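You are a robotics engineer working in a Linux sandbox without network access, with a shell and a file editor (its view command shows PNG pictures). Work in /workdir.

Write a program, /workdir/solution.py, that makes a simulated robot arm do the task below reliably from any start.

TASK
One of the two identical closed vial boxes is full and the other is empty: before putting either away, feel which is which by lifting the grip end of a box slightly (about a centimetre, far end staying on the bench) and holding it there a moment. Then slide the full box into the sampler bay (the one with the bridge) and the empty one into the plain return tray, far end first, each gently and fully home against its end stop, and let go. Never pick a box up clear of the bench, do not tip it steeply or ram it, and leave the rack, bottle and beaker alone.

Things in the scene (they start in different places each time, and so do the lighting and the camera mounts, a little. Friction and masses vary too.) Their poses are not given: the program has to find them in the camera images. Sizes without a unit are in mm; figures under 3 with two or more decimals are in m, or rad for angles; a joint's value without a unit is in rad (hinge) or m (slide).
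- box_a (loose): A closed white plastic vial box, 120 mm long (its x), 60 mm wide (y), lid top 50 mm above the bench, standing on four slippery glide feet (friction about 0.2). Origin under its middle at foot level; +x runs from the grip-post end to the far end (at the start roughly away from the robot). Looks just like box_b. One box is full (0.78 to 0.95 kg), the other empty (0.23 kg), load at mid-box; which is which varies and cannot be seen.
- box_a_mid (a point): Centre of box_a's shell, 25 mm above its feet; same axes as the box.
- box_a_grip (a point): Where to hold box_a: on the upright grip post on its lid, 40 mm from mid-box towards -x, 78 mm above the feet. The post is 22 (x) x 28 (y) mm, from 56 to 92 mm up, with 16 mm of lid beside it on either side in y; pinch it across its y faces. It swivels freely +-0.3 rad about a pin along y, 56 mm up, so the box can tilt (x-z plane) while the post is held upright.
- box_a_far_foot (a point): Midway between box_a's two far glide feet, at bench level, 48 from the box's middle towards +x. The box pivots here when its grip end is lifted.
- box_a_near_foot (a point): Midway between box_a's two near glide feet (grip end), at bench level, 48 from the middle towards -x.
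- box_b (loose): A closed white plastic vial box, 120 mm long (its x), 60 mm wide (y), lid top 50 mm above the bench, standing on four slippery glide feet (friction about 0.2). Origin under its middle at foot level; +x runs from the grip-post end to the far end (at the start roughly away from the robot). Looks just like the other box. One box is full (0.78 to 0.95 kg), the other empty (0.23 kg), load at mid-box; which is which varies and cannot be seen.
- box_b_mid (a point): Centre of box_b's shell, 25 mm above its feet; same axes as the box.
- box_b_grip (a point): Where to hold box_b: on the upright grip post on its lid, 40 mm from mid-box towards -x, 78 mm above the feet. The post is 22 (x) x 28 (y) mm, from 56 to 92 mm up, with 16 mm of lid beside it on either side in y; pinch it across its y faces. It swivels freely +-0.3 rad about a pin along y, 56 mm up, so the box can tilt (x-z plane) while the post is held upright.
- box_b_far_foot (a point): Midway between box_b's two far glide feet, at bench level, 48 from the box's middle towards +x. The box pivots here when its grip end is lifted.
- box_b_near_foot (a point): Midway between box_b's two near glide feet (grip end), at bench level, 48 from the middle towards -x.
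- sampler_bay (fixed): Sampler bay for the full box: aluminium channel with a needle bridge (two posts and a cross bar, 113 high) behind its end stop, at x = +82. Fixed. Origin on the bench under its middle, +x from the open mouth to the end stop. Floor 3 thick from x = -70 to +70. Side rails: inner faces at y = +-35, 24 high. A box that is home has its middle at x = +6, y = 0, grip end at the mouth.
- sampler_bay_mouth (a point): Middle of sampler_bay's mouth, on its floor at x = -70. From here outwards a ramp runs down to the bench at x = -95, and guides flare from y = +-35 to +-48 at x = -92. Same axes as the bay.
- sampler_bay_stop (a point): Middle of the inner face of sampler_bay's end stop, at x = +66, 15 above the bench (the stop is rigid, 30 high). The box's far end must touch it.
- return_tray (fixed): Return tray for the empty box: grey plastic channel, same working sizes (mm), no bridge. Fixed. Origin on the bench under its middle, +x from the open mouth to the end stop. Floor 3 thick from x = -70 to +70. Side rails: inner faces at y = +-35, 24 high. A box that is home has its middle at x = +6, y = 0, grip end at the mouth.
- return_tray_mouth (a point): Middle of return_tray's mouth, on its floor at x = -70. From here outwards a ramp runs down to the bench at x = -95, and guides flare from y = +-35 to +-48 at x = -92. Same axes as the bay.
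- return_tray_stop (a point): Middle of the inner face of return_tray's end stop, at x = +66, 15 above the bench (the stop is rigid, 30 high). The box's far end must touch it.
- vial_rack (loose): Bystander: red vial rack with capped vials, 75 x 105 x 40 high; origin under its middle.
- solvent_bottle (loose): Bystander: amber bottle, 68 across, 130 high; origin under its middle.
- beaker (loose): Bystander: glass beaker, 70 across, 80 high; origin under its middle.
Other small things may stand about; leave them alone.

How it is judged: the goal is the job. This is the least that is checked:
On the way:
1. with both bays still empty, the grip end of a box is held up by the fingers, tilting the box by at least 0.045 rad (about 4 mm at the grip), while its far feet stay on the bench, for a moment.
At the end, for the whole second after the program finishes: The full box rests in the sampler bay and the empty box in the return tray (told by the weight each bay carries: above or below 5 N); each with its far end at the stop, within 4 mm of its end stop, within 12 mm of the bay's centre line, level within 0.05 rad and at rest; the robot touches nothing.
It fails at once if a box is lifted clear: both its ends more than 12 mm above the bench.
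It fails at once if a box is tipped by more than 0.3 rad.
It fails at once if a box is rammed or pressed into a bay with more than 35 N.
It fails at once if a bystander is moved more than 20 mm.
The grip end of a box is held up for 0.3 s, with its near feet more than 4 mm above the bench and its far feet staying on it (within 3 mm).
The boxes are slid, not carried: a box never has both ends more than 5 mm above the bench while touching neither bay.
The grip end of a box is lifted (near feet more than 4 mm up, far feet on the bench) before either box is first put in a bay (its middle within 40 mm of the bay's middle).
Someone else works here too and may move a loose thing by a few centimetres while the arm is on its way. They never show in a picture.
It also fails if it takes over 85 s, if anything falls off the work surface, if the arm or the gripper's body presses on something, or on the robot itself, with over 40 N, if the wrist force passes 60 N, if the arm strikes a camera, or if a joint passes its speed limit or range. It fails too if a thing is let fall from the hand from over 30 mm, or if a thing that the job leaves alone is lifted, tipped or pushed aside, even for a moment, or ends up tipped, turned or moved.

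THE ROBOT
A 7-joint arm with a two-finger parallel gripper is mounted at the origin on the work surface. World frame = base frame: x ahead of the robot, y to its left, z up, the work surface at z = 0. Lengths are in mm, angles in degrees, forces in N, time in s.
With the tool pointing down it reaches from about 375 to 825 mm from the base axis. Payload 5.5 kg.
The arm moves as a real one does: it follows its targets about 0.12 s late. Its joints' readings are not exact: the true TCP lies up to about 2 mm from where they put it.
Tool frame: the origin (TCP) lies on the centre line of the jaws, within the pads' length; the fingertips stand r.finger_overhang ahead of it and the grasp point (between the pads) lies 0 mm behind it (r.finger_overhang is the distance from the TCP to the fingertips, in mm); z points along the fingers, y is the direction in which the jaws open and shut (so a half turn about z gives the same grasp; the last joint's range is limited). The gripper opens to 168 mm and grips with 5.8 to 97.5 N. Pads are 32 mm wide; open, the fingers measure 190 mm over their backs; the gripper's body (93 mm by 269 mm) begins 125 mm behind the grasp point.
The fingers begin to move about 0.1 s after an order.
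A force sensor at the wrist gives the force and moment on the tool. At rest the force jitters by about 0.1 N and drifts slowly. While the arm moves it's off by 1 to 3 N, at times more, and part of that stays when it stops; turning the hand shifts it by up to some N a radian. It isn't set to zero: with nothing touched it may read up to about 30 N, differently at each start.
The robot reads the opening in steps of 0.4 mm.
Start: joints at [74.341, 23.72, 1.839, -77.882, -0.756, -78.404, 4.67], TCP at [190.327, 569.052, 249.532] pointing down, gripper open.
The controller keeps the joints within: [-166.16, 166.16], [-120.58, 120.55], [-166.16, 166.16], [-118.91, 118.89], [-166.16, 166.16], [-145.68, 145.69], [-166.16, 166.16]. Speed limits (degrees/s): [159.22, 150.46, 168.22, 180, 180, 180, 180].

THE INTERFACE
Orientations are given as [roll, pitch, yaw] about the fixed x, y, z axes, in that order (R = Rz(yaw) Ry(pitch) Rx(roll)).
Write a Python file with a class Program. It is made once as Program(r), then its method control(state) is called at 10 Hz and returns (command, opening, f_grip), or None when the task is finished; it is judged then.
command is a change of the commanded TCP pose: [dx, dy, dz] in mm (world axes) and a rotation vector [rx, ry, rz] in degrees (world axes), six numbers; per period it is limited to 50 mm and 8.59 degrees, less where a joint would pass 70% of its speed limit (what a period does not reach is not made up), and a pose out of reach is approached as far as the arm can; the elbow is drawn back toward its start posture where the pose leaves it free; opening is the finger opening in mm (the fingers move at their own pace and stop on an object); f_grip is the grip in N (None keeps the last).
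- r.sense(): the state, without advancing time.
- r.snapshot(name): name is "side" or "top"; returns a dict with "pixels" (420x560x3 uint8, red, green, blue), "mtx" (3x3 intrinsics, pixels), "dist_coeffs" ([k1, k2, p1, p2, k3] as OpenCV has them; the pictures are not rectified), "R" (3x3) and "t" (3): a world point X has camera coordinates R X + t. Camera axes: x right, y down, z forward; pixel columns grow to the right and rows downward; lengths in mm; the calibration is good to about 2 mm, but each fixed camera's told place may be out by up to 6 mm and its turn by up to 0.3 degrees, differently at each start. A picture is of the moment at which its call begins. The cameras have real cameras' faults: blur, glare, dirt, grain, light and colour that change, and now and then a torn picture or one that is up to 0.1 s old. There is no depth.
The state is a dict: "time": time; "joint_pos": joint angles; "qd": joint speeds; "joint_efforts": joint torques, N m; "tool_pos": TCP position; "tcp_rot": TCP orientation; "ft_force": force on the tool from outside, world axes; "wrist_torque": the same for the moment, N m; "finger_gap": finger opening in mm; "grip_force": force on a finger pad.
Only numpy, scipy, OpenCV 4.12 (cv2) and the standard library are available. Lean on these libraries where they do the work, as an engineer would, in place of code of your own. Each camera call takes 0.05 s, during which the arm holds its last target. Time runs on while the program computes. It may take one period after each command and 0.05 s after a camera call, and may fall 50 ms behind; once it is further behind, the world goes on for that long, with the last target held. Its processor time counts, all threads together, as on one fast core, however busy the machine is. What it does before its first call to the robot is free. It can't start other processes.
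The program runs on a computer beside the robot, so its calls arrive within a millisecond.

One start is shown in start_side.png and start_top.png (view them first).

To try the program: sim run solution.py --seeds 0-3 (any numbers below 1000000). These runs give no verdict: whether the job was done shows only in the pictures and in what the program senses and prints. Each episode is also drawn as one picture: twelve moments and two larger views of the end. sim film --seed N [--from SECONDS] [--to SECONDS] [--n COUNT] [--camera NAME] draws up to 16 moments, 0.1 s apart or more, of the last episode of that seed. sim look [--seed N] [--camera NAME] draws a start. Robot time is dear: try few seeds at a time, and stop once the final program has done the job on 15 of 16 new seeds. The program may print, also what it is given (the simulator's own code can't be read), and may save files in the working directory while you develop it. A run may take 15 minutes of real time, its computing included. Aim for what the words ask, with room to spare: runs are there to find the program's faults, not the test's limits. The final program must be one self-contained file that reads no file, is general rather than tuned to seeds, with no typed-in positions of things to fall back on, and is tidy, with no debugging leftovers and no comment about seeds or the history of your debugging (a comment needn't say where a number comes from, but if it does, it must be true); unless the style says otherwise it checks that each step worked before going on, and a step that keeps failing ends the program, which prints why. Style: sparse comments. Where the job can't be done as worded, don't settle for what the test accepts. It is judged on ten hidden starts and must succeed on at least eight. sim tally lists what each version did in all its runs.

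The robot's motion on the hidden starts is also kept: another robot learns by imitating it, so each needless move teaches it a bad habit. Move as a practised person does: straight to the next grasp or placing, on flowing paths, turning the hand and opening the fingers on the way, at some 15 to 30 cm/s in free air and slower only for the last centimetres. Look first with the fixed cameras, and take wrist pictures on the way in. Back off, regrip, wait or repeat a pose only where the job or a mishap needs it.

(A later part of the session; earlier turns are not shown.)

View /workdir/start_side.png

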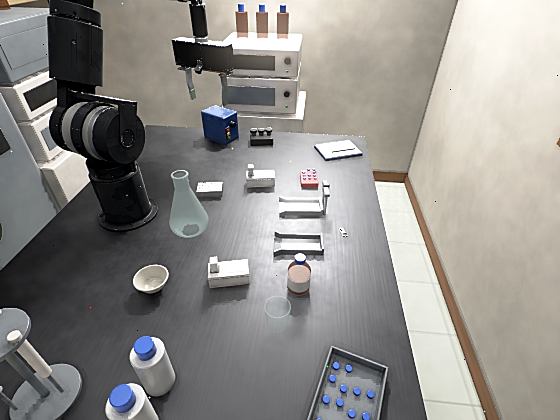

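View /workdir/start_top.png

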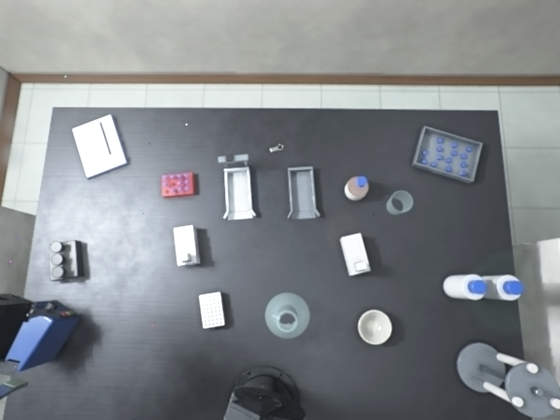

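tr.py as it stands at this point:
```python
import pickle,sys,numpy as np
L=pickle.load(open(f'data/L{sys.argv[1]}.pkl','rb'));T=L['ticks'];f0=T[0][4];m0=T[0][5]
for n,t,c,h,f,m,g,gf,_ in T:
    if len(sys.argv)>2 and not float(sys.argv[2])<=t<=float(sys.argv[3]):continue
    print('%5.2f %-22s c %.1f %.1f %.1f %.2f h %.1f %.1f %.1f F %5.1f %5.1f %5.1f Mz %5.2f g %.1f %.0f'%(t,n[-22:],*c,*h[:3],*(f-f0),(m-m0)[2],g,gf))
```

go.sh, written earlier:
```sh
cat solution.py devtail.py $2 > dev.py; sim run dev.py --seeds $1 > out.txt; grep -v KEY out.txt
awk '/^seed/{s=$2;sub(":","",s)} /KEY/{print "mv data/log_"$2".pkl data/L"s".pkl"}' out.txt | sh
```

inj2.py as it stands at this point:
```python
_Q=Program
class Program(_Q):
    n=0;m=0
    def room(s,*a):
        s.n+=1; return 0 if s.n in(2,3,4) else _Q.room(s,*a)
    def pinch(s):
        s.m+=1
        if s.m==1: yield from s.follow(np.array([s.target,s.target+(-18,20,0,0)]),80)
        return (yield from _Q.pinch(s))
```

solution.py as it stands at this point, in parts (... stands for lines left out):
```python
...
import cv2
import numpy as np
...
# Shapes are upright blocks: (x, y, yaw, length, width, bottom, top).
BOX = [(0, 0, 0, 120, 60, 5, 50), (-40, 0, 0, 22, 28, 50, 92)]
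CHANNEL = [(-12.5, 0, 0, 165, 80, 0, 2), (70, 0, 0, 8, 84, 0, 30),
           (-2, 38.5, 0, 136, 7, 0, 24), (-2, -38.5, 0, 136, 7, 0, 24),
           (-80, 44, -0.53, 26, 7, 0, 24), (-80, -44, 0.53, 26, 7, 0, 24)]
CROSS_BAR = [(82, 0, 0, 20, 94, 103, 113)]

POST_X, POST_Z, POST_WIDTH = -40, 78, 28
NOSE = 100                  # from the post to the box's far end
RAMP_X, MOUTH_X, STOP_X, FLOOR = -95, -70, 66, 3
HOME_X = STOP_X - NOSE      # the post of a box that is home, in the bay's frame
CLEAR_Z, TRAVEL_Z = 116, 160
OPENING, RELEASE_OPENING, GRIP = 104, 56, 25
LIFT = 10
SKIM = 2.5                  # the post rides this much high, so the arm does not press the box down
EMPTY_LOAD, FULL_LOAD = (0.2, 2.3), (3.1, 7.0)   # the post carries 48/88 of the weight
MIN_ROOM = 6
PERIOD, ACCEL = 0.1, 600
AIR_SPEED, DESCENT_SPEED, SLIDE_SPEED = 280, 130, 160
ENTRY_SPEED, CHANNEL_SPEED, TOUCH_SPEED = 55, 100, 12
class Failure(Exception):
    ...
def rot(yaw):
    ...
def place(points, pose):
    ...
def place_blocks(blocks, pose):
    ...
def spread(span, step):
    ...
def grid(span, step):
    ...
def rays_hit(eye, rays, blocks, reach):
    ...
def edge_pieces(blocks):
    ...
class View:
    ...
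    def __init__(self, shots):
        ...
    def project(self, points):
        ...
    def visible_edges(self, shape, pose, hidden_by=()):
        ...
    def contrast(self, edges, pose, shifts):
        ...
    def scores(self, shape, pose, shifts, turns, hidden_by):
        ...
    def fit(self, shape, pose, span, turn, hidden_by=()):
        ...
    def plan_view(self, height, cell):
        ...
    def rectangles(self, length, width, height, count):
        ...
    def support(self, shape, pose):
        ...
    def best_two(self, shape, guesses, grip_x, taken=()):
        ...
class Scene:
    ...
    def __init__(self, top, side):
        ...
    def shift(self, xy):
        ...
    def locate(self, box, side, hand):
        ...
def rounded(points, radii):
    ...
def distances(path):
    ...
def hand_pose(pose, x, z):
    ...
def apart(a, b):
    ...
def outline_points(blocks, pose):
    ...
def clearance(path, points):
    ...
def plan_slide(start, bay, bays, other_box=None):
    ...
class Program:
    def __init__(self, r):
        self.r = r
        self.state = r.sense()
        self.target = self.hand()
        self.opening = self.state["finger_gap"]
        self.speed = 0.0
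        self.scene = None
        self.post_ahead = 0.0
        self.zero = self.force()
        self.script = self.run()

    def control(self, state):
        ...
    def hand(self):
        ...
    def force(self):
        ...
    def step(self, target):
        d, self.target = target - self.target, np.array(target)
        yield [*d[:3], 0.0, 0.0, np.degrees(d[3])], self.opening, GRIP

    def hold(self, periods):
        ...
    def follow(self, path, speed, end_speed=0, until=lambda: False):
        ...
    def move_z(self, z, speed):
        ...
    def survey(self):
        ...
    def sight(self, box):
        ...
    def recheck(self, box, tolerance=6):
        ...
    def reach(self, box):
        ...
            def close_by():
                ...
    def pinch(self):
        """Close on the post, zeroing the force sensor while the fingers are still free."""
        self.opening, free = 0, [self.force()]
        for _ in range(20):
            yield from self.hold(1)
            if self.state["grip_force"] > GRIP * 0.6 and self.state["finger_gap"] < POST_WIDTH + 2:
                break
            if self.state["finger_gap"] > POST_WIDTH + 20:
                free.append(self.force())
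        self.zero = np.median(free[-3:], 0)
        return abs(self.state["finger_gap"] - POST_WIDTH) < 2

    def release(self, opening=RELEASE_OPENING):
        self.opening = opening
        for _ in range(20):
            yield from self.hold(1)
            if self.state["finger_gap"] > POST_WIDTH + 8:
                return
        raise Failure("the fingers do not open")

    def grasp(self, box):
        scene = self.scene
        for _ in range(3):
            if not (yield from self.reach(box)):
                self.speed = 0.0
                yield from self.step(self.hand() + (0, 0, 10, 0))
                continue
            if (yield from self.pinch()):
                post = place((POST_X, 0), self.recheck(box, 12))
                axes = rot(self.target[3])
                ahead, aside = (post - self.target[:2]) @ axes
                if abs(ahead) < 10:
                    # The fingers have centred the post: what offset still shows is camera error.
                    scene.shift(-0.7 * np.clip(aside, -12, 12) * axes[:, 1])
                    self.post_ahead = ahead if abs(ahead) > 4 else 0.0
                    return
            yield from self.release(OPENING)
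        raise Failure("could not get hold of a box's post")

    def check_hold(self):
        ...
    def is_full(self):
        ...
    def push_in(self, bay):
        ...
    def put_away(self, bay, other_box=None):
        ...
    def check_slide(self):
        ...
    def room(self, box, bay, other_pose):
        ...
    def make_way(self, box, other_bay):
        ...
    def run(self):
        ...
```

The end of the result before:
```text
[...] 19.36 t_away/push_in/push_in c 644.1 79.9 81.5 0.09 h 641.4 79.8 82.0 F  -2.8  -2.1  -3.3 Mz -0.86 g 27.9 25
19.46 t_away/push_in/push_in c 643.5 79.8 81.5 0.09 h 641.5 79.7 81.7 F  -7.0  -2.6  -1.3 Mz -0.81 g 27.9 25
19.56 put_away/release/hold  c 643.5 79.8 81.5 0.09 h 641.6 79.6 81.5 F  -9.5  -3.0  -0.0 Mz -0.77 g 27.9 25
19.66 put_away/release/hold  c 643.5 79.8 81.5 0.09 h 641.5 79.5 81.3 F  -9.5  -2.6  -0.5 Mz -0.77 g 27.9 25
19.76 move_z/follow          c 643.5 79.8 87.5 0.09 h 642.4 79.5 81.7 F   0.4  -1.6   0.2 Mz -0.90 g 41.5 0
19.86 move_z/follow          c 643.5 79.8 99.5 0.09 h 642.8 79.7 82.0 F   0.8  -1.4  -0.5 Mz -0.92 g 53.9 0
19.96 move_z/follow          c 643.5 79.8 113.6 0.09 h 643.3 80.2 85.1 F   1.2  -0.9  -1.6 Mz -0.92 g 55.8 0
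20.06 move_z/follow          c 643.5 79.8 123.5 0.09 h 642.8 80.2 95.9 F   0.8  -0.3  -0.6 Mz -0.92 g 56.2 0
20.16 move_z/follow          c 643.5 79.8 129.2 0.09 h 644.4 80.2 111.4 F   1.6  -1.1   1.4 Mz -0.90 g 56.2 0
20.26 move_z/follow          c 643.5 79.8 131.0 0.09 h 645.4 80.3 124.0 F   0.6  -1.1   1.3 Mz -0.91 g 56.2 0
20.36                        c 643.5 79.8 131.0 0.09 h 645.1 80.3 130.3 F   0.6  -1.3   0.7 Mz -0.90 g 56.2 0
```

```bash
cd /workdir; python3 - <<'E'
s=open('solution.py').read()
s=s.replace('''                post = place((POST_X, 0), self.recheck(box, 12))
''','''                pose = self.recheck(box, 12)
''').replace("(post - self.target[:2]) @ axes","(place((POST_X, 0), pose) - self.target[:2]) @ axes").replace("if abs(ahead) < 10:","if abs(ahead) < 10 and abs(pose[2] - self.target[3]) < 0.12:")
open('solution.py','w').write(s)
E
sed -i 's/s.n in(2,3,4)/False/' inj2.py; sh go.sh 9 inj2.py; python3 ev.py 9; sh go.sh 100-105 | grep -v drawn; python3 ev.py 100 101 102 103 104 105
```

View /workdir/b.png

```text
seed 9: ran (23.82 s, 0.12 s of it while the program computed)
  peaks (forces smoothed over 0.04 s; joint_speed as a share of its limit): {'wrist_N': 9.37, 'joint_speed': 0.21}
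  printed:
      t3.9 look box 1 grasp/pinch/pinch/hold d [-2.5  16.5  -0.21]
      t3.9 look box 1 grasp/pinch/pinch/hold d [-2.5  16.5  -0.21]
    The grip end weighs 1.5 N: this box is empty.
    Both boxes are home.
seed 9 drawn, picture: /workdir/pics/film_41_9.png
1 run
9 lift 10.6 | tray load 0.8 Fmax [7.4 2.  2. ] | samp load 3.9 Fmax [9.6 2.9 1.5] | short,lat [ 0.   0.   0.7 -0. ] seen gap [-0.3  0.7]
seed 100: ran (21.37 s, 0.12 s of it while the program computed)
  peaks (forces smoothed over 0.04 s; joint_speed as a share of its limit): {'wrist_N': 11.04, 'joint_speed': 0.25}
  printed:
      t3.4 look box 1 grasp/pinch/hold d [-1.5  -6.    0.07]
    The grip end weighs 1.4 N: this box is empty.
    Both boxes are home.
seed 101: ran (18.87 s, 0.12 s of it while the program computed)
  peaks (forces smoothed over 0.04 s; joint_speed as a share of its limit): {'wrist_N': 10.15, 'joint_speed': 0.18}
  printed:
    The grip end weighs 1.1 N: this box is empty.
    Both boxes are home.
seed 102: ran (21.38 s, 0.13 s of it while the program computed)
  peaks (forces smoothed over 0.04 s; joint_speed as a share of its limit): {'wrist_N': 11.44, 'joint_speed': 0.16}
  printed:
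    The grip end weighs 1.4 N: this box is empty.
    Both boxes are home.
seed 103: ran (20.16 s, 0.11 s of it while the program computed)
  peaks (forces smoothed over 0.04 s; joint_speed as a share of its limit): {'wrist_N': 17.59, 'joint_speed': 0.18}
  printed:
      t3.4 look box 1 grasp/pinch/hold d [-1.5   8.   -0.07]
    The grip end weighs 4.4 N: this box is full.
    Both boxes are home.
seed 104: ran (21.27 s, 0.12 s of it while the program computed)
  peaks (forces smoothed over 0.04 s; joint_speed as a share of its limit): {'wrist_N': 11.47, 'joint_speed': 0.17}
  printed:
    The grip end weighs 4.9 N: this box is full.
    Both boxes are home.
seed 105: ran (21.68 s, 0.13 s of it while the program computed)
  peaks (forces smoothed over 0.04 s; joint_speed as a share of its limit): {'wrist_N': 11.03, 'joint_speed': 0.16}
  printed:
      t3.3 look box 1 grasp/pinch/hold d [0.5  6.   0.05]
    The grip end weighs 1.4 N: this box is empty.
    Both boxes are home.
6 run
100 lift 10.7 | tray load 1.2 Fmax [7.2 3.2 1.5] | samp load 4.4 Fmax [8.7 3.8 0.2] | short,lat [-1.1 -0.4 -1.7 -0. ] seen gap [-1.4 -1. ]
101 lift 10.7 | tray load 0.9 Fmax [8.7 3.  2.3] | samp load 3.5 Fmax [10.6  3.6  2.5] | short,lat [-0.7 -0.  -0.8 -0.1] seen gap [0.4 0.4]
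102 lift 10.7 | tray load 1.1 Fmax [11.7  2.   3.4] | samp load 3.9 Fmax [11.5  4.3  0.3] | short,lat [ 2.3  0.  -2.3  0. ] seen gap [-2.7 -1.1]
103 lift 10.6 | samp load 3.4 Fmax [17.2  7.   6.9] | tray load 1.1 Fmax [7.2 2.5 2. ] | short,lat [-7.4 -0.9  0.1  0. ] seen gap [-2.8 -0.7]
104 lift 10.8 | samp load 4.0 Fmax [14.   6.6  2.7] | tray load 1.0 Fmax [8.7 2.2 2.5] | short,lat [ 1.  -1.4 -1.8 -0. ] seen gap [-4.2 -2.3]
105 lift 10.7 | tray load 1.3 Fmax [7.7 2.4 1.5] | samp load 4.4 Fmax [11.   4.1  0.5] | short,lat [-2.3  0.   0.4 -0.1] seen gap [-2.6 -0.6]
```

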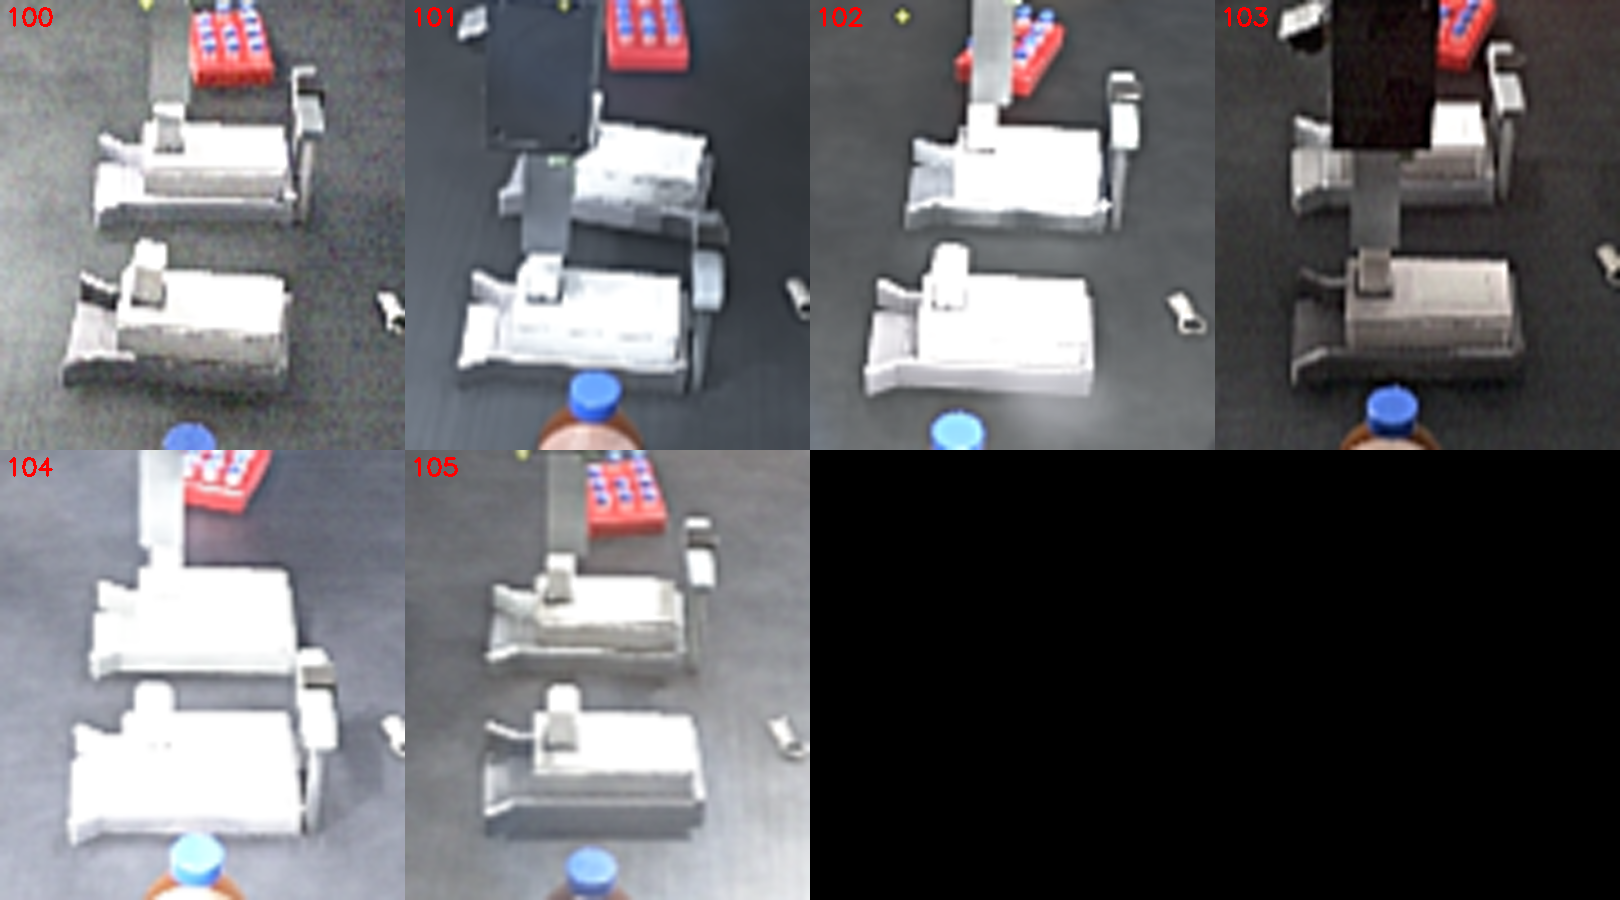

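```bash
cd /workdir; python3 tr.py 103 3 10 | cut -c1-6,18-; python3 - <<'E'
import pickle,numpy as np
L=pickle.load(open('data/L103.pkl','rb'));print(L['bays'].round(2))
for l in L['looks']:print(l['box'],l['pose'].round(2))
E
```

```text
 3.01 /hold       c 420.7 232.4 78.0 0.23 h 420.1 232.4 79.7 F  -0.2  -0.4  -0.9 Mz  0.11 g 103.9 0
 3.11 /hold       c 420.7 232.4 78.0 0.23 h 420.4 232.9 78.5 F  -0.7  -0.5  -0.1 Mz  0.11 g 103.9 0
 3.21 /hold       c 420.7 232.4 78.0 0.23 h 420.3 233.3 78.0 F  -0.4  -0.9  -0.0 Mz  0.12 g 90.3 0
 3.31 /hold       c 420.7 232.4 78.0 0.23 h 420.0 233.3 77.5 F  -0.6  -0.5  -0.0 Mz  0.09 g 69.7 0
 3.41 /hold       c 420.7 232.4 78.0 0.23 h 420.1 232.6 77.3 F  -1.0  -3.1  -0.4 Mz  0.05 g 47.7 1
 3.51 e_z/follow  c 420.7 232.4 81.4 0.23 h 420.1 232.4 77.6 F  -0.9  -0.0  -3.9 Mz  0.18 g 29.7 25
 3.71 e_z/follow  c 420.7 232.4 84.8 0.23 h 420.8 233.0 78.6 F  -1.4  -0.1  -5.1 Mz  0.16 g 29.7 25
 3.81 e_z/follow  c 420.7 232.4 87.9 0.23 h 421.4 232.8 80.4 F   1.4   0.1  -5.7 Mz  0.14 g 29.7 25
 3.91 e_z/follow  c 420.7 232.4 88.0 0.23 h 419.7 231.7 83.5 F  -0.8  -0.9  -5.0 Mz  0.10 g 29.7 25
 4.01 d           c 420.7 232.4 88.0 0.23 h 420.4 232.2 87.2 F  -0.2  -0.9  -4.9 Mz  0.07 g 29.7 25
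 4.11 d           c 420.7 232.4 88.0 0.23 h 421.0 232.8 88.7 F  -0.3  -0.7  -4.6 Mz  0.08 g 29.7 25
 4.21 d           c 420.7 232.4 88.0 0.23 h 420.9 232.7 88.6 F  -0.4  -0.7  -4.6 Mz  0.09 g 29.7 25
 4.31 d           c 420.7 232.4 88.0 0.23 h 420.9 232.8 88.4 F  -1.4  -0.7  -4.4 Mz  0.11 g 29.7 25
 4.41 d           c 420.7 232.4 88.0 0.23 h 421.1 232.9 88.5 F  -1.1  -1.0  -4.2 Mz  0.10 g 29.7 25
 4.51 d           c 420.7 232.4 88.0 0.23 h 421.5 233.1 88.8 F  -0.9  -1.2  -4.4 Mz  0.09 g 29.7 25
 4.61 d           c 420.7 232.4 88.0 0.23 h 421.9 233.4 89.1 F  -0.9  -1.3  -4.1 Mz  0.06 g 29.7 25
 4.71 d           c 420.7 232.4 88.0 0.23 h 422.1 233.6 89.3 F  -0.3  -0.8  -4.4 Mz  0.08 g 29.7 25
 4.81 e_z/follow  c 420.7 232.4 84.0 0.23 h 421.7 233.3 89.1 F   0.2  -0.7  -5.2 Mz  0.11 g 29.7 25
 4.91 e_z/follow  c 420.7 232.4 80.6 0.23 h 420.7 232.8 88.5 F   0.3  -0.5  -5.1 Mz  0.13 g 29.7 25
 5.01 e_z/follow  c 420.7 232.4 80.5 0.23 h 420.0 232.6 86.9 F  -1.8  -1.1  -3.5 Mz  0.11 g 29.7 25
 5.11 llow        c 420.6 226.4 80.5 0.23 h 420.5 232.7 84.0 F  -1.4  -1.2  -4.5 Mz  0.11 g 29.7 25
 5.21 llow        c 420.4 214.5 80.5 0.22 h 420.3 232.1 82.0 F  -0.8   1.2  -4.5 Mz  0.19 g 29.7 25
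 5.31 llow        c 420.1 198.5 80.5 0.20 h 420.0 227.8 80.2 F  -0.3   2.0  -4.4 Mz  0.22 g 29.7 25
 5.41 llow        c 419.9 182.5 80.5 0.19 h 418.8 217.5 78.5 F  -0.7   3.9  -5.0 Mz  0.28 g 29.4 25
 5.51 llow        c 419.6 166.6 80.5 0.18 h 419.2 200.6 79.3 F  -0.4   0.2  -4.5 Mz  0.23 g 29.4 25
 5.61 llow        c 419.3 150.6 80.5 0.16 h 419.9 183.3 80.6 F  -1.0   0.4  -4.5 Mz  0.22 g 29.4 25
 5.71 llow        c 419.1 134.6 80.5 0.15 h 420.0 167.5 81.2 F  -0.3   1.8  -3.7 Mz  0.23 g 29.4 25
 5.81 llow        c 418.8 118.7 80.5 0.14 h 419.8 152.0 81.2 F  -0.3   0.2  -4.9 Mz  0.24 g 29.4 25
 5.91 llow        c 419.5 102.7 80.5 0.13 h 419.4 136.2 81.1 F  -0.6   0.8  -4.8 Mz  0.23 g 29.4 25
 6.01 llow        c 423.0 87.2 80.5 0.11 h 419.1 120.3 81.0 F  -0.8   1.2  -4.9 Mz  0.24 g 29.4 25
 6.11 llow        c 432.0 75.0 80.5 0.10 h 419.8 104.5 81.1 F  -1.4   0.4  -4.3 Mz  0.24 g 29.4 25
 6.21 llow        c 442.7 72.0 80.5 0.10 h 422.6 89.3 81.5 F  -3.1   0.1  -3.4 Mz  0.24 g 29.4 25
 6.31 llow        c 445.8 72.1 80.5 0.10 h 430.7 77.0 82.0 F  -1.8  -1.4  -4.3 Mz  0.20 g 29.7 25
 6.41 _in/push_in c 451.3 72.7 80.5 0.10 h 441.9 70.2 82.4 F  -0.1  -1.0  -3.9 Mz  0.16 g 29.7 25
 6.51 _in/push_in c 456.8 73.2 80.5 0.10 h 447.3 68.9 81.3 F  -0.6  -2.1  -4.1 Mz  0.09 g 29.7 25
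 6.61 _in/push_in c 462.3 73.8 80.5 0.10 h 450.5 71.4 80.7 F  -2.5  -1.3  -4.6 Mz  0.08 g 29.7 25
 6.71 _in/push_in c 467.7 74.3 80.5 0.10 h 456.1 73.7 81.0 F  -1.5  -1.2  -3.9 Mz  0.11 g 29.7 25
 6.81 _in/push_in c 473.2 74.9 80.5 0.10 h 461.8 74.6 81.2 F  -3.3  -0.8  -2.8 Mz  0.14 g 29.7 25
 6.91 _in/push_in c 478.7 75.4 80.5 0.10 h 467.1 75.1 81.0 F  -2.6  -1.2  -3.4 Mz  0.14 g 29.7 25
 7.01 _in/push_in c 484.7 76.0 80.5 0.10 h 472.5 75.8 80.9 F  -2.3  -1.1  -3.4 Mz  0.14 g 29.7 25
 7.11 _in/push_in c 491.8 76.9 80.5 0.10 h 477.2 76.8 80.7 F  -5.2   1.8  -2.1 Mz  0.31 g 29.4 25
 7.21 _in/push_in c 482.1 76.5 80.5 0.10 h 480.0 77.6 80.3 F -18.2   1.5   6.5 Mz -0.17 g 29.4 25
 7.31 _in/push_in c 488.8 77.2 80.5 0.10 h 486.3 77.3 80.2 F   3.2  -1.5  -3.4 Mz  0.09 g 29.4 25
 7.41 _in/push_in c 496.6 78.0 80.5 0.10 h 485.8 76.9 80.0 F  -0.7  -1.2  -5.2 Mz  0.13 g 29.4 25
 7.51 _in/push_in c 505.8 78.9 80.5 0.10 h 487.0 77.4 80.3 F  -5.3  -1.0  -3.5 Mz  0.10 g 29.4 25
 7.61 _in/push_in c 515.8 79.9 80.5 0.10 h 496.0 79.1 82.0 F  -3.3  -1.7  -2.8 Mz  0.07 g 29.4 25
 7.71 _in/push_in c 525.7 80.9 80.5 0.10 h 506.5 80.1 82.5 F  -2.3  -1.5  -3.4 Mz  0.09 g 29.4 25
 7.81 _in/push_in c 535.7 81.9 80.5 0.10 h 515.9 80.5 81.5 F  -2.1  -1.1  -2.6 Mz  0.09 g 29.4 25
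 7.91 _in/push_in c 545.6 82.9 80.5 0.10 h 525.2 81.0 80.7 F  -2.7  -1.0  -2.8 Mz  0.09 g 29.4 25
 8.01 _in/push_in c 555.6 83.9 81.5 0.10 h 535.0 81.9 80.7 F  -2.2  -0.7  -3.1 Mz  0.08 g 29.4 25
 8.11 _in/push_in c 565.5 84.9 82.5 0.10 h 544.9 83.0 81.0 F  -2.5  -1.3  -3.9 Mz  0.09 g 29.4 25
 8.21 _in/push_in c 575.5 85.9 83.0 0.10 h 554.8 84.0 81.8 F  -2.5  -1.5  -3.2 Mz  0.09 g 29.4 25
 8.31 _in/push_in c 585.4 86.9 83.0 0.10 h 564.9 85.1 82.9 F  -2.2  -1.2  -3.6 Mz  0.09 g 29.4 25
 8.41 _in/push_in c 592.1 87.5 83.0 0.10 h 574.8 85.6 83.6 F  -3.0  -3.4  -2.6 Mz  0.16 g 29.0 25
 8.51 _in/push_in c 596.1 87.6 83.0 0.10 h 584.3 86.4 83.6 F  -2.7  -3.9  -2.7 Mz  0.24 g 28.6 25
 8.61 _in/push_in c 598.5 87.1 82.6 0.10 h 591.4 87.1 83.0 F  -1.7  -4.6  -3.0 Mz  0.24 g 28.3 25
 8.71 _in/push_in c 600.0 86.7 82.4 0.10 h 595.4 87.3 82.8 F  -1.6  -4.3  -3.7 Mz  0.23 g 28.3 25
 8.81 _in/push_in c 601.2 86.8 82.2 0.10 h 598.0 87.3 82.9 F  -1.5  -3.0  -4.4 Mz  0.20 g 28.3 25
 8.91 _in/push_in c 602.4 86.9 82.1 0.10 h 599.8 87.3 83.1 F  -1.5  -2.0  -3.8 Mz  0.17 g 28.3 25
 9.01 _in/push_in c 603.6 87.0 81.9 0.10 h 601.2 87.4 83.1 F  -1.3  -2.1  -3.5 Mz  0.15 g 28.3 25
 9.11 _in/push_in c 604.8 87.1 81.7 0.10 h 602.4 87.5 82.9 F  -1.4  -1.4  -3.7 Mz  0.15 g 28.3 25
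 9.21 _in/push_in c 606.0 87.3 81.5 0.10 h 603.6 87.6 82.6 F  -1.2  -1.4  -4.0 Mz  0.15 g 28.3 25
 9.31 _in/push_in c 607.2 87.4 81.5 0.10 h 604.8 87.7 82.3 F  -1.2  -0.9  -3.9 Mz  0.14 g 28.3 25
 9.41 _in/push_in c 608.4 87.5 81.5 0.10 h 606.0 87.8 82.1 F  -1.6  -0.6  -4.3 Mz  0.12 g 28.3 25
 9.51 _in/push_in c 609.6 87.6 81.5 0.10 h 607.2 87.8 82.0 F  -1.6  -0.9  -4.6 Mz  0.12 g 28.3 25
 9.61 _in/push_in c 610.8 87.7 81.5 0.10 h 608.4 87.9 82.0 F  -1.7  -0.7  -4.2 Mz  0.13 g 28.3 25
 9.71 _in/push_in c 611.9 87.9 81.5 0.10 h 609.6 87.9 82.1 F  -1.5  -0.4  -4.1 Mz  0.13 g 28.3 25
 9.81 _in/push_in c 613.1 88.0 81.5 0.10 h 610.8 88.0 82.0 F  -1.7  -0.7  -3.9 Mz  0.12 g 28.3 25
 9.91 _in/push_in c 614.3 88.1 81.5 0.10 h 611.9 88.1 82.0 F  -1.3  -0.6  -4.0 Mz  0.11 g 28.3 25
[[ 6.4014e+02  8.8640e+01  1.0000e-01]
 [ 6.6264e+02 -1.1336e+02  8.0000e-02]]
1 [4.5862e+02 2.4255e+02 2.6000e-01]
1 [4.5812e+02 2.4955e+02 1.6000e-01]
0 [ 4.7737e+02 -2.7790e+02  9.0000e-02]
0 [ 4.7737e+02 -2.7790e+02  9.0000e-02]
0 [ 4.7787e+02 -2.7790e+02  9.0000e-02]
0 [ 4.7887e+02 -2.7390e+02  8.0000e-02]
```

```bash
cd /workdir; python3 - <<'E'
s=open('solution.py').read()
def r(a,b):
    global s
    assert s.count(a)==1,a
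    s=s.replace(a,b)
r('''        yield [*d[:3], 0.0, 0.0, np.degrees(d[3])], self.opening, GRIP
''','''        # A post can stick askew between the pads, which props them open. The hand turns
        # to make up for it, so that the target's yaw is the held box's.
        most = max(self.state["finger_gap"] - POST_WIDTH, 0) / POST_LENGTH
        self.skew = np.clip(self.skew, -most, most)
        turn = np.clip(self.skew - self.skew_made_up, -0.02, 0.02)
        self.skew_made_up += turn
        yield [*d[:3], 0.0, 0.0, np.degrees(d[3] - turn)], self.opening, GRIP
''')
r("POST_X, POST_Z, POST_WIDTH = -40, 78, 28","POST_X, POST_Z, POST_LENGTH, POST_WIDTH = -40, 78, 22, 28")
r("        self.post_ahead = 0.0\n        self.zero","        self.post_ahead = self.skew = self.skew_made_up = 0.0\n        self.zero")
r("< POST_WIDTH + 2:","< POST_WIDTH + 3:")
r("- POST_WIDTH) < 2","- POST_WIDTH) < 3")
r('''        self.opening = opening
''','''        self.opening = opening
        self.target[3] -= self.skew_made_up
        self.skew = self.skew_made_up = 0.0
''')
r("                if abs(ahead) < 10 and abs(pose[2] - self.target[3]) < 0.12:\n","                skew = pose[2] - self.target[3]\n                if abs(ahead) < 10 and abs(skew) < 0.14:\n")
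r("else 0.0\n                    return","else 0.0\n                    self.skew = skew\n                    return")
open('solution.py','w').write(s)
E
sh go.sh 103| grep -v drawn; python3 ev.py 103; sed -n '1,35p;/^class Program/,$p' solution.py
```

```text
seed 103: ran (19.56 s, 0.11 s of it while the program computed)
  peaks (forces smoothed over 0.04 s; joint_speed as a share of its limit): {'wrist_N': 8.64, 'joint_speed': 0.18}
  printed:
      t3.4 look box 1 grasp/pinch/hold d [-1.5   8.   -0.07]
    The grip end weighs 4.4 N: this box is full.
    Both boxes are home.
1 run
103 lift 10.4 | samp load 3.3 Fmax [ 8.7  6.7 -0.4] | tray load 0.9 Fmax [8.3 2.6 2.4] | short,lat [-2.1 -0.8 -0.7  0. ] seen gap [ 0.7 -0.7]
"""Weigh one vial box by its grip end, then slide each box home into its bay.

Units: mm, rad, N, s. A planar pose is (x, y, yaw); a hand pose is (x, y, z, yaw).
"""
import cv2
import numpy as np

cv2.setNumThreads(1)

# Shapes are upright blocks: (x, y, yaw, length, width, bottom, top).
BOX = [(0, 0, 0, 120, 60, 5, 50), (-40, 0, 0, 22, 28, 50, 92)]
CHANNEL = [(-12.5, 0, 0, 165, 80, 0, 2), (70, 0, 0, 8, 84, 0, 30),
           (-2, 38.5, 0, 136, 7, 0, 24), (-2, -38.5, 0, 136, 7, 0, 24),
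           (-80, 44, -0.53, 26, 7, 0, 24), (-80, -44, 0.53, 26, 7, 0, 24)]
CROSS_BAR = [(82, 0, 0, 20, 94, 103, 113)]

POST_X, POST_Z, POST_LENGTH, POST_WIDTH = -40, 78, 22, 28
NOSE = 100                  # from the post to the box's far end
RAMP_X, MOUTH_X, STOP_X, FLOOR = -95, -70, 66, 3
HOME_X = STOP_X - NOSE      # the post of a box that is home, in the bay's frame
CLEAR_Z, TRAVEL_Z = 116, 160
OPENING, RELEASE_OPENING, GRIP = 104, 56, 25
LIFT = 10
SKIM = 2.5                  # the post rides this much high, so the arm does not press the box down
EMPTY_LOAD, FULL_LOAD = (0.2, 2.3), (3.1, 7.0)   # the post carries 48/88 of the weight
MIN_ROOM = 6
PERIOD, ACCEL = 0.1, 600
AIR_SPEED, DESCENT_SPEED, SLIDE_SPEED = 280, 130, 160
ENTRY_SPEED, CHANNEL_SPEED, TOUCH_SPEED = 55, 100, 12


class Failure(Exception):
    pass


class Program:
    def __init__(self, r):
        self.r = r
        self.state = r.sense()
        self.target = self.hand()
        self.opening = self.state["finger_gap"]
        self.speed = 0.0
        self.scene = None
        self.post_ahead = self.skew = self.skew_made_up = 0.0
        self.zero = self.force()
        self.script = self.run()

    def control(self, state):
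        self.state = state
        try:
            return next(self.script, None)
        except Failure as why:
            print("Stopped:", why)
            return None

    def hand(self):
        return np.r_[self.state["tool_pos"], np.radians(self.state["tcp_rot"][2])]

    def force(self):
        return np.array(self.state["ft_force"], float)

    def step(self, target):
        d, self.target = target - self.target, np.array(target)
        # A post can stick askew between the pads, which props them open. The hand turns
        # to make up for it, so that the target's yaw is the held box's.
        most = max(self.state["finger_gap"] - POST_WIDTH, 0) / POST_LENGTH
        self.skew = np.clip(self.skew, -most, most)
        turn = np.clip(self.skew - self.skew_made_up, -0.02, 0.02)
        self.skew_made_up += turn
        yield [*d[:3], 0.0, 0.0, np.degrees(d[3] - turn)], self.opening, GRIP

    def hold(self, periods):
        """Stand still; returns the mean force."""
        self.speed, forces = 0.0, []
        for _ in range(periods):
            yield from self.step(self.target)
            forces.append(self.force())
        return np.mean(forces, 0)

    def follow(self, path, speed, end_speed=0, until=lambda: False):
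        """Run along a path; returns False if `until` cut it short."""
        along = distances(path)
        s, change = 0.0, ACCEL * PERIOD
        while s < along[-1] - end_speed * PERIOD / 2:
            braking = np.sqrt((end_speed + change / 2) ** 2 + 1.5 * ACCEL * (along[-1] - s)) - change / 2
            self.speed = min(speed, self.speed + change, max(braking, 15))
            s += self.speed * PERIOD
            yield from self.step(np.array([np.interp(s, along, column) for column in path.T]))
            if until():
                return False
        self.speed = end_speed
        return True

    def move_z(self, z, speed):
        yield from self.follow(np.array([self.target, np.r_[self.target[:2], z, self.target[3]]]), speed)

    def survey(self):
        for tries_left in (2, 1, 0):
            try:
                return Scene(*(View([self.r.snapshot(name) for _ in range(3)]) for name in ("top", "side")))
            except Failure:
                if not tries_left:
                    raise

    def sight(self, box):
        side = View([self.r.snapshot("side")])
        x, y, z, yaw = self.hand()
        finger = self.state["finger_gap"] / 2 + 7
        hand = [(0, 0, 0, 100, 276, z + 120, z + 230),
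                (0, finger, 0, 38, 20, z - 14, z + 125), (0, -finger, 0, 38, 20, z - 14, z + 125)]
        return self.scene.locate(box, side, place_blocks(hand, (x, y, yaw)))

    def recheck(self, box, tolerance=6):
        """Where a box is now; a move is believed only when two pictures agree on it."""
        seen = [self.scene.boxes[box].copy()]
        for _ in range(4):
            pose = self.sight(box)
            if apart(pose, seen[0]) < tolerance:
                return pose
            if any(apart(pose, other) < 6 for other in seen[1:]):
                self.scene.boxes[box] = pose
                return pose
            seen.append(pose)
        return seen[0]

    def reach(self, box):
        """Bring the open fingers round a box's post; False if they meet something."""
        start = self.target
        above, grip = (hand_pose(self.scene.boxes[box], POST_X, z) for z in (TRAVEL_Z, POST_Z))
        if np.linalg.norm((start - grip)[:2]) < 80:
            self.opening = OPENING
            yield from self.move_z(CLEAR_Z + 10, DESCENT_SPEED)
        else:
            def close_by():
                if self.target[2] > TRAVEL_Z - 10:
                    self.opening = OPENING
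                return np.linalg.norm((self.target - grip)[:3]) < 78

            if start[2] < TRAVEL_Z:
                via = np.r_[start[:2], TRAVEL_Z, start[3]]
            else:
                via = start + (above - start) * (0.35, 0.35, 0, 0.35)
            clear = np.r_[grip[:2], CLEAR_Z, grip[3]]
            yield from self.follow(rounded([start, via, above, clear], [50, 60]), AIR_SPEED, 60, close_by)
        self.recheck(box)
        clear, grip = (hand_pose(self.scene.boxes[box], POST_X, z) for z in (CLEAR_Z, POST_Z))
        free = self.force()[2]
        return (yield from self.follow(rounded([self.target, clear, grip], [15]), DESCENT_SPEED,
                                       until=lambda: self.force()[2] - free > 10))

    def pinch(self):
        """Close on the post, zeroing the force sensor while the fingers are still free."""
        self.opening, free = 0, [self.force()]
        for _ in range(20):
            yield from self.hold(1)
            if self.state["grip_force"] > GRIP * 0.6 and self.state["finger_gap"] < POST_WIDTH + 3:
                break
            if self.state["finger_gap"] > POST_WIDTH + 20:
                free.append(self.force())
        self.zero = np.median(free[-3:], 0)
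        return abs(self.state["finger_gap"] - POST_WIDTH) < 3

    def release(self, opening=RELEASE_OPENING):
        self.opening = opening
        self.target[3] -= self.skew_made_up
        self.skew = self.skew_made_up = 0.0
        for _ in range(20):
            yield from self.hold(1)
            if self.state["finger_gap"] > POST_WIDTH + 8:
                return
        raise Failure("the fingers do not open")

    def grasp(self, box):
        scene = self.scene
        for _ in range(3):
            if not (yield from self.reach(box)):
                self.speed = 0.0
                yield from self.step(self.hand() + (0, 0, 10, 0))
                continue
            if (yield from self.pinch()):
                pose = self.recheck(box, 12)
                axes = rot(self.target[3])
                ahead, aside = (place((POST_X, 0), pose) - self.target[:2]) @ axes
                skew = pose[2] - self.target[3]
                if abs(ahead) < 10 and abs(skew) < 0.14:
                    # The fingers have centred the post: what offset still shows is camera error.
                    scene.shift(-0.7 * np.clip(aside, -12, 12) * axes[:, 1])
                    self.post_ahead = ahead if abs(ahead) > 4 else 0.0
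                    self.skew = skew
                    return
            yield from self.release(OPENING)
        raise Failure("could not get hold of a box's post")

    def check_hold(self):
        if self.state["finger_gap"] < POST_WIDTH - 4:
            raise Failure("the post slipped out of the fingers")

    def is_full(self):
        for tries_left in (2, 1, 0):
            yield from self.move_z(POST_Z + LIFT, 34)
            yield from self.hold(2)
            load = (self.zero - (yield from self.hold(6)))[2]
            self.check_hold()
            for full, (least, most) in ((False, EMPTY_LOAD), (True, FULL_LOAD)):
                if least < load < most:
                    print(f"The grip end weighs {load:.1f} N: this box is {'full' if full else 'empty'}.")
                    yield from self.move_z(POST_Z + SKIM, 40)
                    return full
            yield from self.move_z(POST_Z, 40)
            yield from self.release(OPENING)
            yield from self.hold(4)
            if not (tries_left and (yield from self.pinch())):
                raise Failure(f"the grip end's weight, {load:.1f} N, fits neither box")

    def push_in(self, bay):
        """Push until something resists, yielding sideways; returns how far short of home."""
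        axes = rot(bay[2])
        home = HOME_X - self.post_ahead
        x, y = (self.target[:2] - bay[:2]) @ axes
        drag, touched = [], False
        for _ in range(100):
            self.check_hold()
            push, side = (self.force() - self.zero)[:2] @ axes * (-1, 1)
            reached = (self.hand()[:2] - bay[:2]) @ axes[:, 0]
            if reached > home + 16:
                break
            on_the_way = reached < home - 10
            if on_the_way or not drag:
                drag.append(min(push, 8))
            limit = 14 if on_the_way else np.median(drag[-10:]) + 4
            if touched and push > limit - 1:
                return home - reached
            touched = push > limit
            y += np.clip(0.5 * (side - np.clip(side, -2.5, 2.5)), -2, 2)
            if touched:
                x = min(x, reached + 2)
            else:
                speed = np.interp(x + NOSE, (MOUTH_X + 5, MOUTH_X + 30), (ENTRY_SPEED, CHANNEL_SPEED))
                x += np.clip(4 * (home - 4 - x), TOUCH_SPEED, speed) * PERIOD
            rise = np.interp(x, (RAMP_X, MOUTH_X, home - 10, home), (SKIM, FLOOR + 2, FLOOR + 2, FLOOR + 0.5))
            yield from self.step(np.r_[place((x, y), bay), POST_Z + rise, bay[2]])
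        raise Failure("the box met no end stop")

    def put_away(self, bay, other_box=None):
        path = plan_slide(self.target, bay, self.scene.bays, other_box)
        yield from self.follow(path, SLIDE_SPEED, ENTRY_SPEED, self.check_slide)
        for _ in range(3):
            short = yield from self.push_in(bay)
            if short < 9:
                yield from self.release()
                return
            back = np.r_[place((-15, 0), self.target[[0, 1, 3]]), self.target[2:]]
            yield from self.follow(np.array([self.target, back]), ENTRY_SPEED)
        raise Failure(f"the box keeps jamming {short:.0f} mm short of its end stop")

    def check_slide(self):
        self.check_hold()
        if np.linalg.norm((self.force() - self.zero)[:2]) > 25:
            raise Failure("the box ran into something on the way to its bay")

    def room(self, box, bay, other_pose):
        scene = self.scene
        start = hand_pose(scene.boxes[box], POST_X, POST_Z)
        path = plan_slide(start, scene.bays[bay], scene.bays, other_pose)
        return clearance(path, outline_points(BOX[:1], other_pose))

    def make_way(self, box, other_bay):
        """Leave the held box where the other one can pass it."""
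        boxes = self.scene.boxes
        outward = np.sign(boxes[box, 1] - boxes[1 - box, 1])
        for dy in outward * np.arange(0, 91, 15):
            if self.room(1 - box, other_bay, boxes[box] + (0, dy, 0)) > 2 * MIN_ROOM:
                break
        else:
            raise Failure("the boxes block each other's way")
        boxes[box, 1] += dy
        path = np.array([self.target, self.target + (0, dy, 0, 0)])
        yield from self.follow(path, SLIDE_SPEED, until=self.check_slide)
        yield from self.move_z(POST_Z, 40)
        yield from self.release()

    def run(self):
        scene = self.scene = self.survey()
        box = int(np.linalg.norm(scene.boxes[:, :2] - self.target[:2], axis=1).argmin())
        far_bay = int(abs(scene.bays[:, 1] - scene.boxes[box, 1]).argmax())
        if self.room(box, far_bay, scene.boxes[1 - box]) < MIN_ROOM:
            box = 1 - box
        yield from self.grasp(box)
        self.recheck(1 - box)
        bay = 0 if (yield from self.is_full()) else 1
        if self.room(box, bay, scene.boxes[1 - box]) < MIN_ROOM:
            yield from self.make_way(box, 1 - bay)
            box, bay = 1 - box, 1 - bay
            yield from self.grasp(box)
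        yield from self.put_away(scene.bays[bay], scene.boxes[1 - box])
        self.recheck(1 - box)
        yield from self.grasp(1 - box)
        yield from self.put_away(scene.bays[1 - bay])
        yield from self.move_z(CLEAR_Z + 15, AIR_SPEED)
        print("Both boxes are home.")
```

```bash
cd /workdir; sh go.sh 200-207 | grep -v -e drawn -e printed | sed 's/(forces.*limit)//'; python3 ev.py $(seq 200 207)
```

View /workdir/b.png

```text
seed 200: ran (19.37 s, 0.12 s of it while the program computed)
  peaks : {'wrist_N': 12.58, 'joint_speed': 0.18}
    The grip end weighs 1.1 N: this box is empty.
    Both boxes are home.
seed 201: ran (21.29 s, 0.14 s of it while the program computed)
  peaks : {'wrist_N': 11.43, 'joint_speed': 0.18}
    The grip end weighs 1.2 N: this box is empty.
    Both boxes are home.
seed 202: ran (19.39 s, 0.14 s of it while the program computed)
  peaks : {'wrist_N': 12.07, 'joint_speed': 0.21}
    The grip end weighs 1.3 N: this box is empty.
    Both boxes are home.
seed 203: ran (20.87 s, 0.12 s of it while the program computed)
  peaks : {'wrist_N': 8.28, 'joint_speed': 0.18}
    The grip end weighs 4.6 N: this box is full.
    Both boxes are home.
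seed 204: ran (21.69 s, 0.14 s of it while the program computed)
  peaks : {'wrist_N': 11.55, 'joint_speed': 0.15}
    The grip end weighs 1.3 N: this box is empty.
    Both boxes are home.
seed 205: ran (21.27 s, 0.12 s of it while the program computed)
  peaks : {'wrist_N': 10.2, 'joint_speed': 0.16}
    The grip end weighs 1.0 N: this box is empty.
    Both boxes are home.
seed 206: ran (21.9 s, 0.15 s of it while the program computed)
  peaks : {'wrist_N': 11.38, 'joint_speed': 0.24}
    The grip end weighs 1.5 N: this box is empty.
    Both boxes are home.
seed 207: ran (19.17 s, 0.12 s of it while the program computed)
  peaks : {'wrist_N': 13.01, 'joint_speed': 0.16}
    The grip end weighs 5.0 N: this box is full.
    Both boxes are home.
8 run
200 lift 10.7 | tray load 0.7 Fmax [12.6  2.7  4. ] | samp load 4.1 Fmax [10.3  4.6 -0.7] | short,lat [ 0.4  0.  -1.  -0.1] seen gap [-2.  -0.9]
201 lift 10.6 | tray load 1.2 Fmax [8.  2.4 1.7] | samp load 3.8 Fmax [11.6  3.7  3.3] | short,lat [-2.  0. -1.  0.] seen gap [0.5 0.6]
202 lift 10.8 | tray load 1.5 Fmax [11.8  4.7  3. ] | samp load 3.9 Fmax [10.3  3.7  1.2] | short,lat [-1.5  0.   0.  -0.1] seen gap [ 1.6 -0.8]
203 lift 10.3 | samp load 4.0 Fmax [ 8.2  3.2 -1.4] | tray load 1.1 Fmax [7.8 2.3 1.8] | short,lat [ 0.3 -0.  -0.8  0. ] seen gap [-0.9 -0.4]
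204 lift 10.8 | tray load 0.9 Fmax [11.8  2.4  3.2] | samp load 3.9 Fmax [ 9.4  3.9 -0.6] | short,lat [-0.   0.  -1.3 -0.1] seen gap [-1.1 -1. ]
205 lift 10.6 | tray load 1.3 Fmax [8.  2.1 1.7] | samp load 4.0 Fmax [10.   3.9  0.1] | short,lat [ 1.7  0.  -0.1  0. ] seen gap [-1.2  0. ]
206 lift 10.7 | tray load 1.1 Fmax [8.6 2.3 2. ] | samp load 3.9 Fmax [11.4  3.   1.7] | short,lat [-0.9  0.  -3.4 -0. ] seen gap [0.1 1.2]
207 lift 10.6 | samp load 4.0 Fmax [14.   5.5  0.9] | tray load 0.8 Fmax [10.6  2.6  3.5] | short,lat [ 0.3  0.1 -0.7 -0.1] seen gap [-22.1  -0.5]
```

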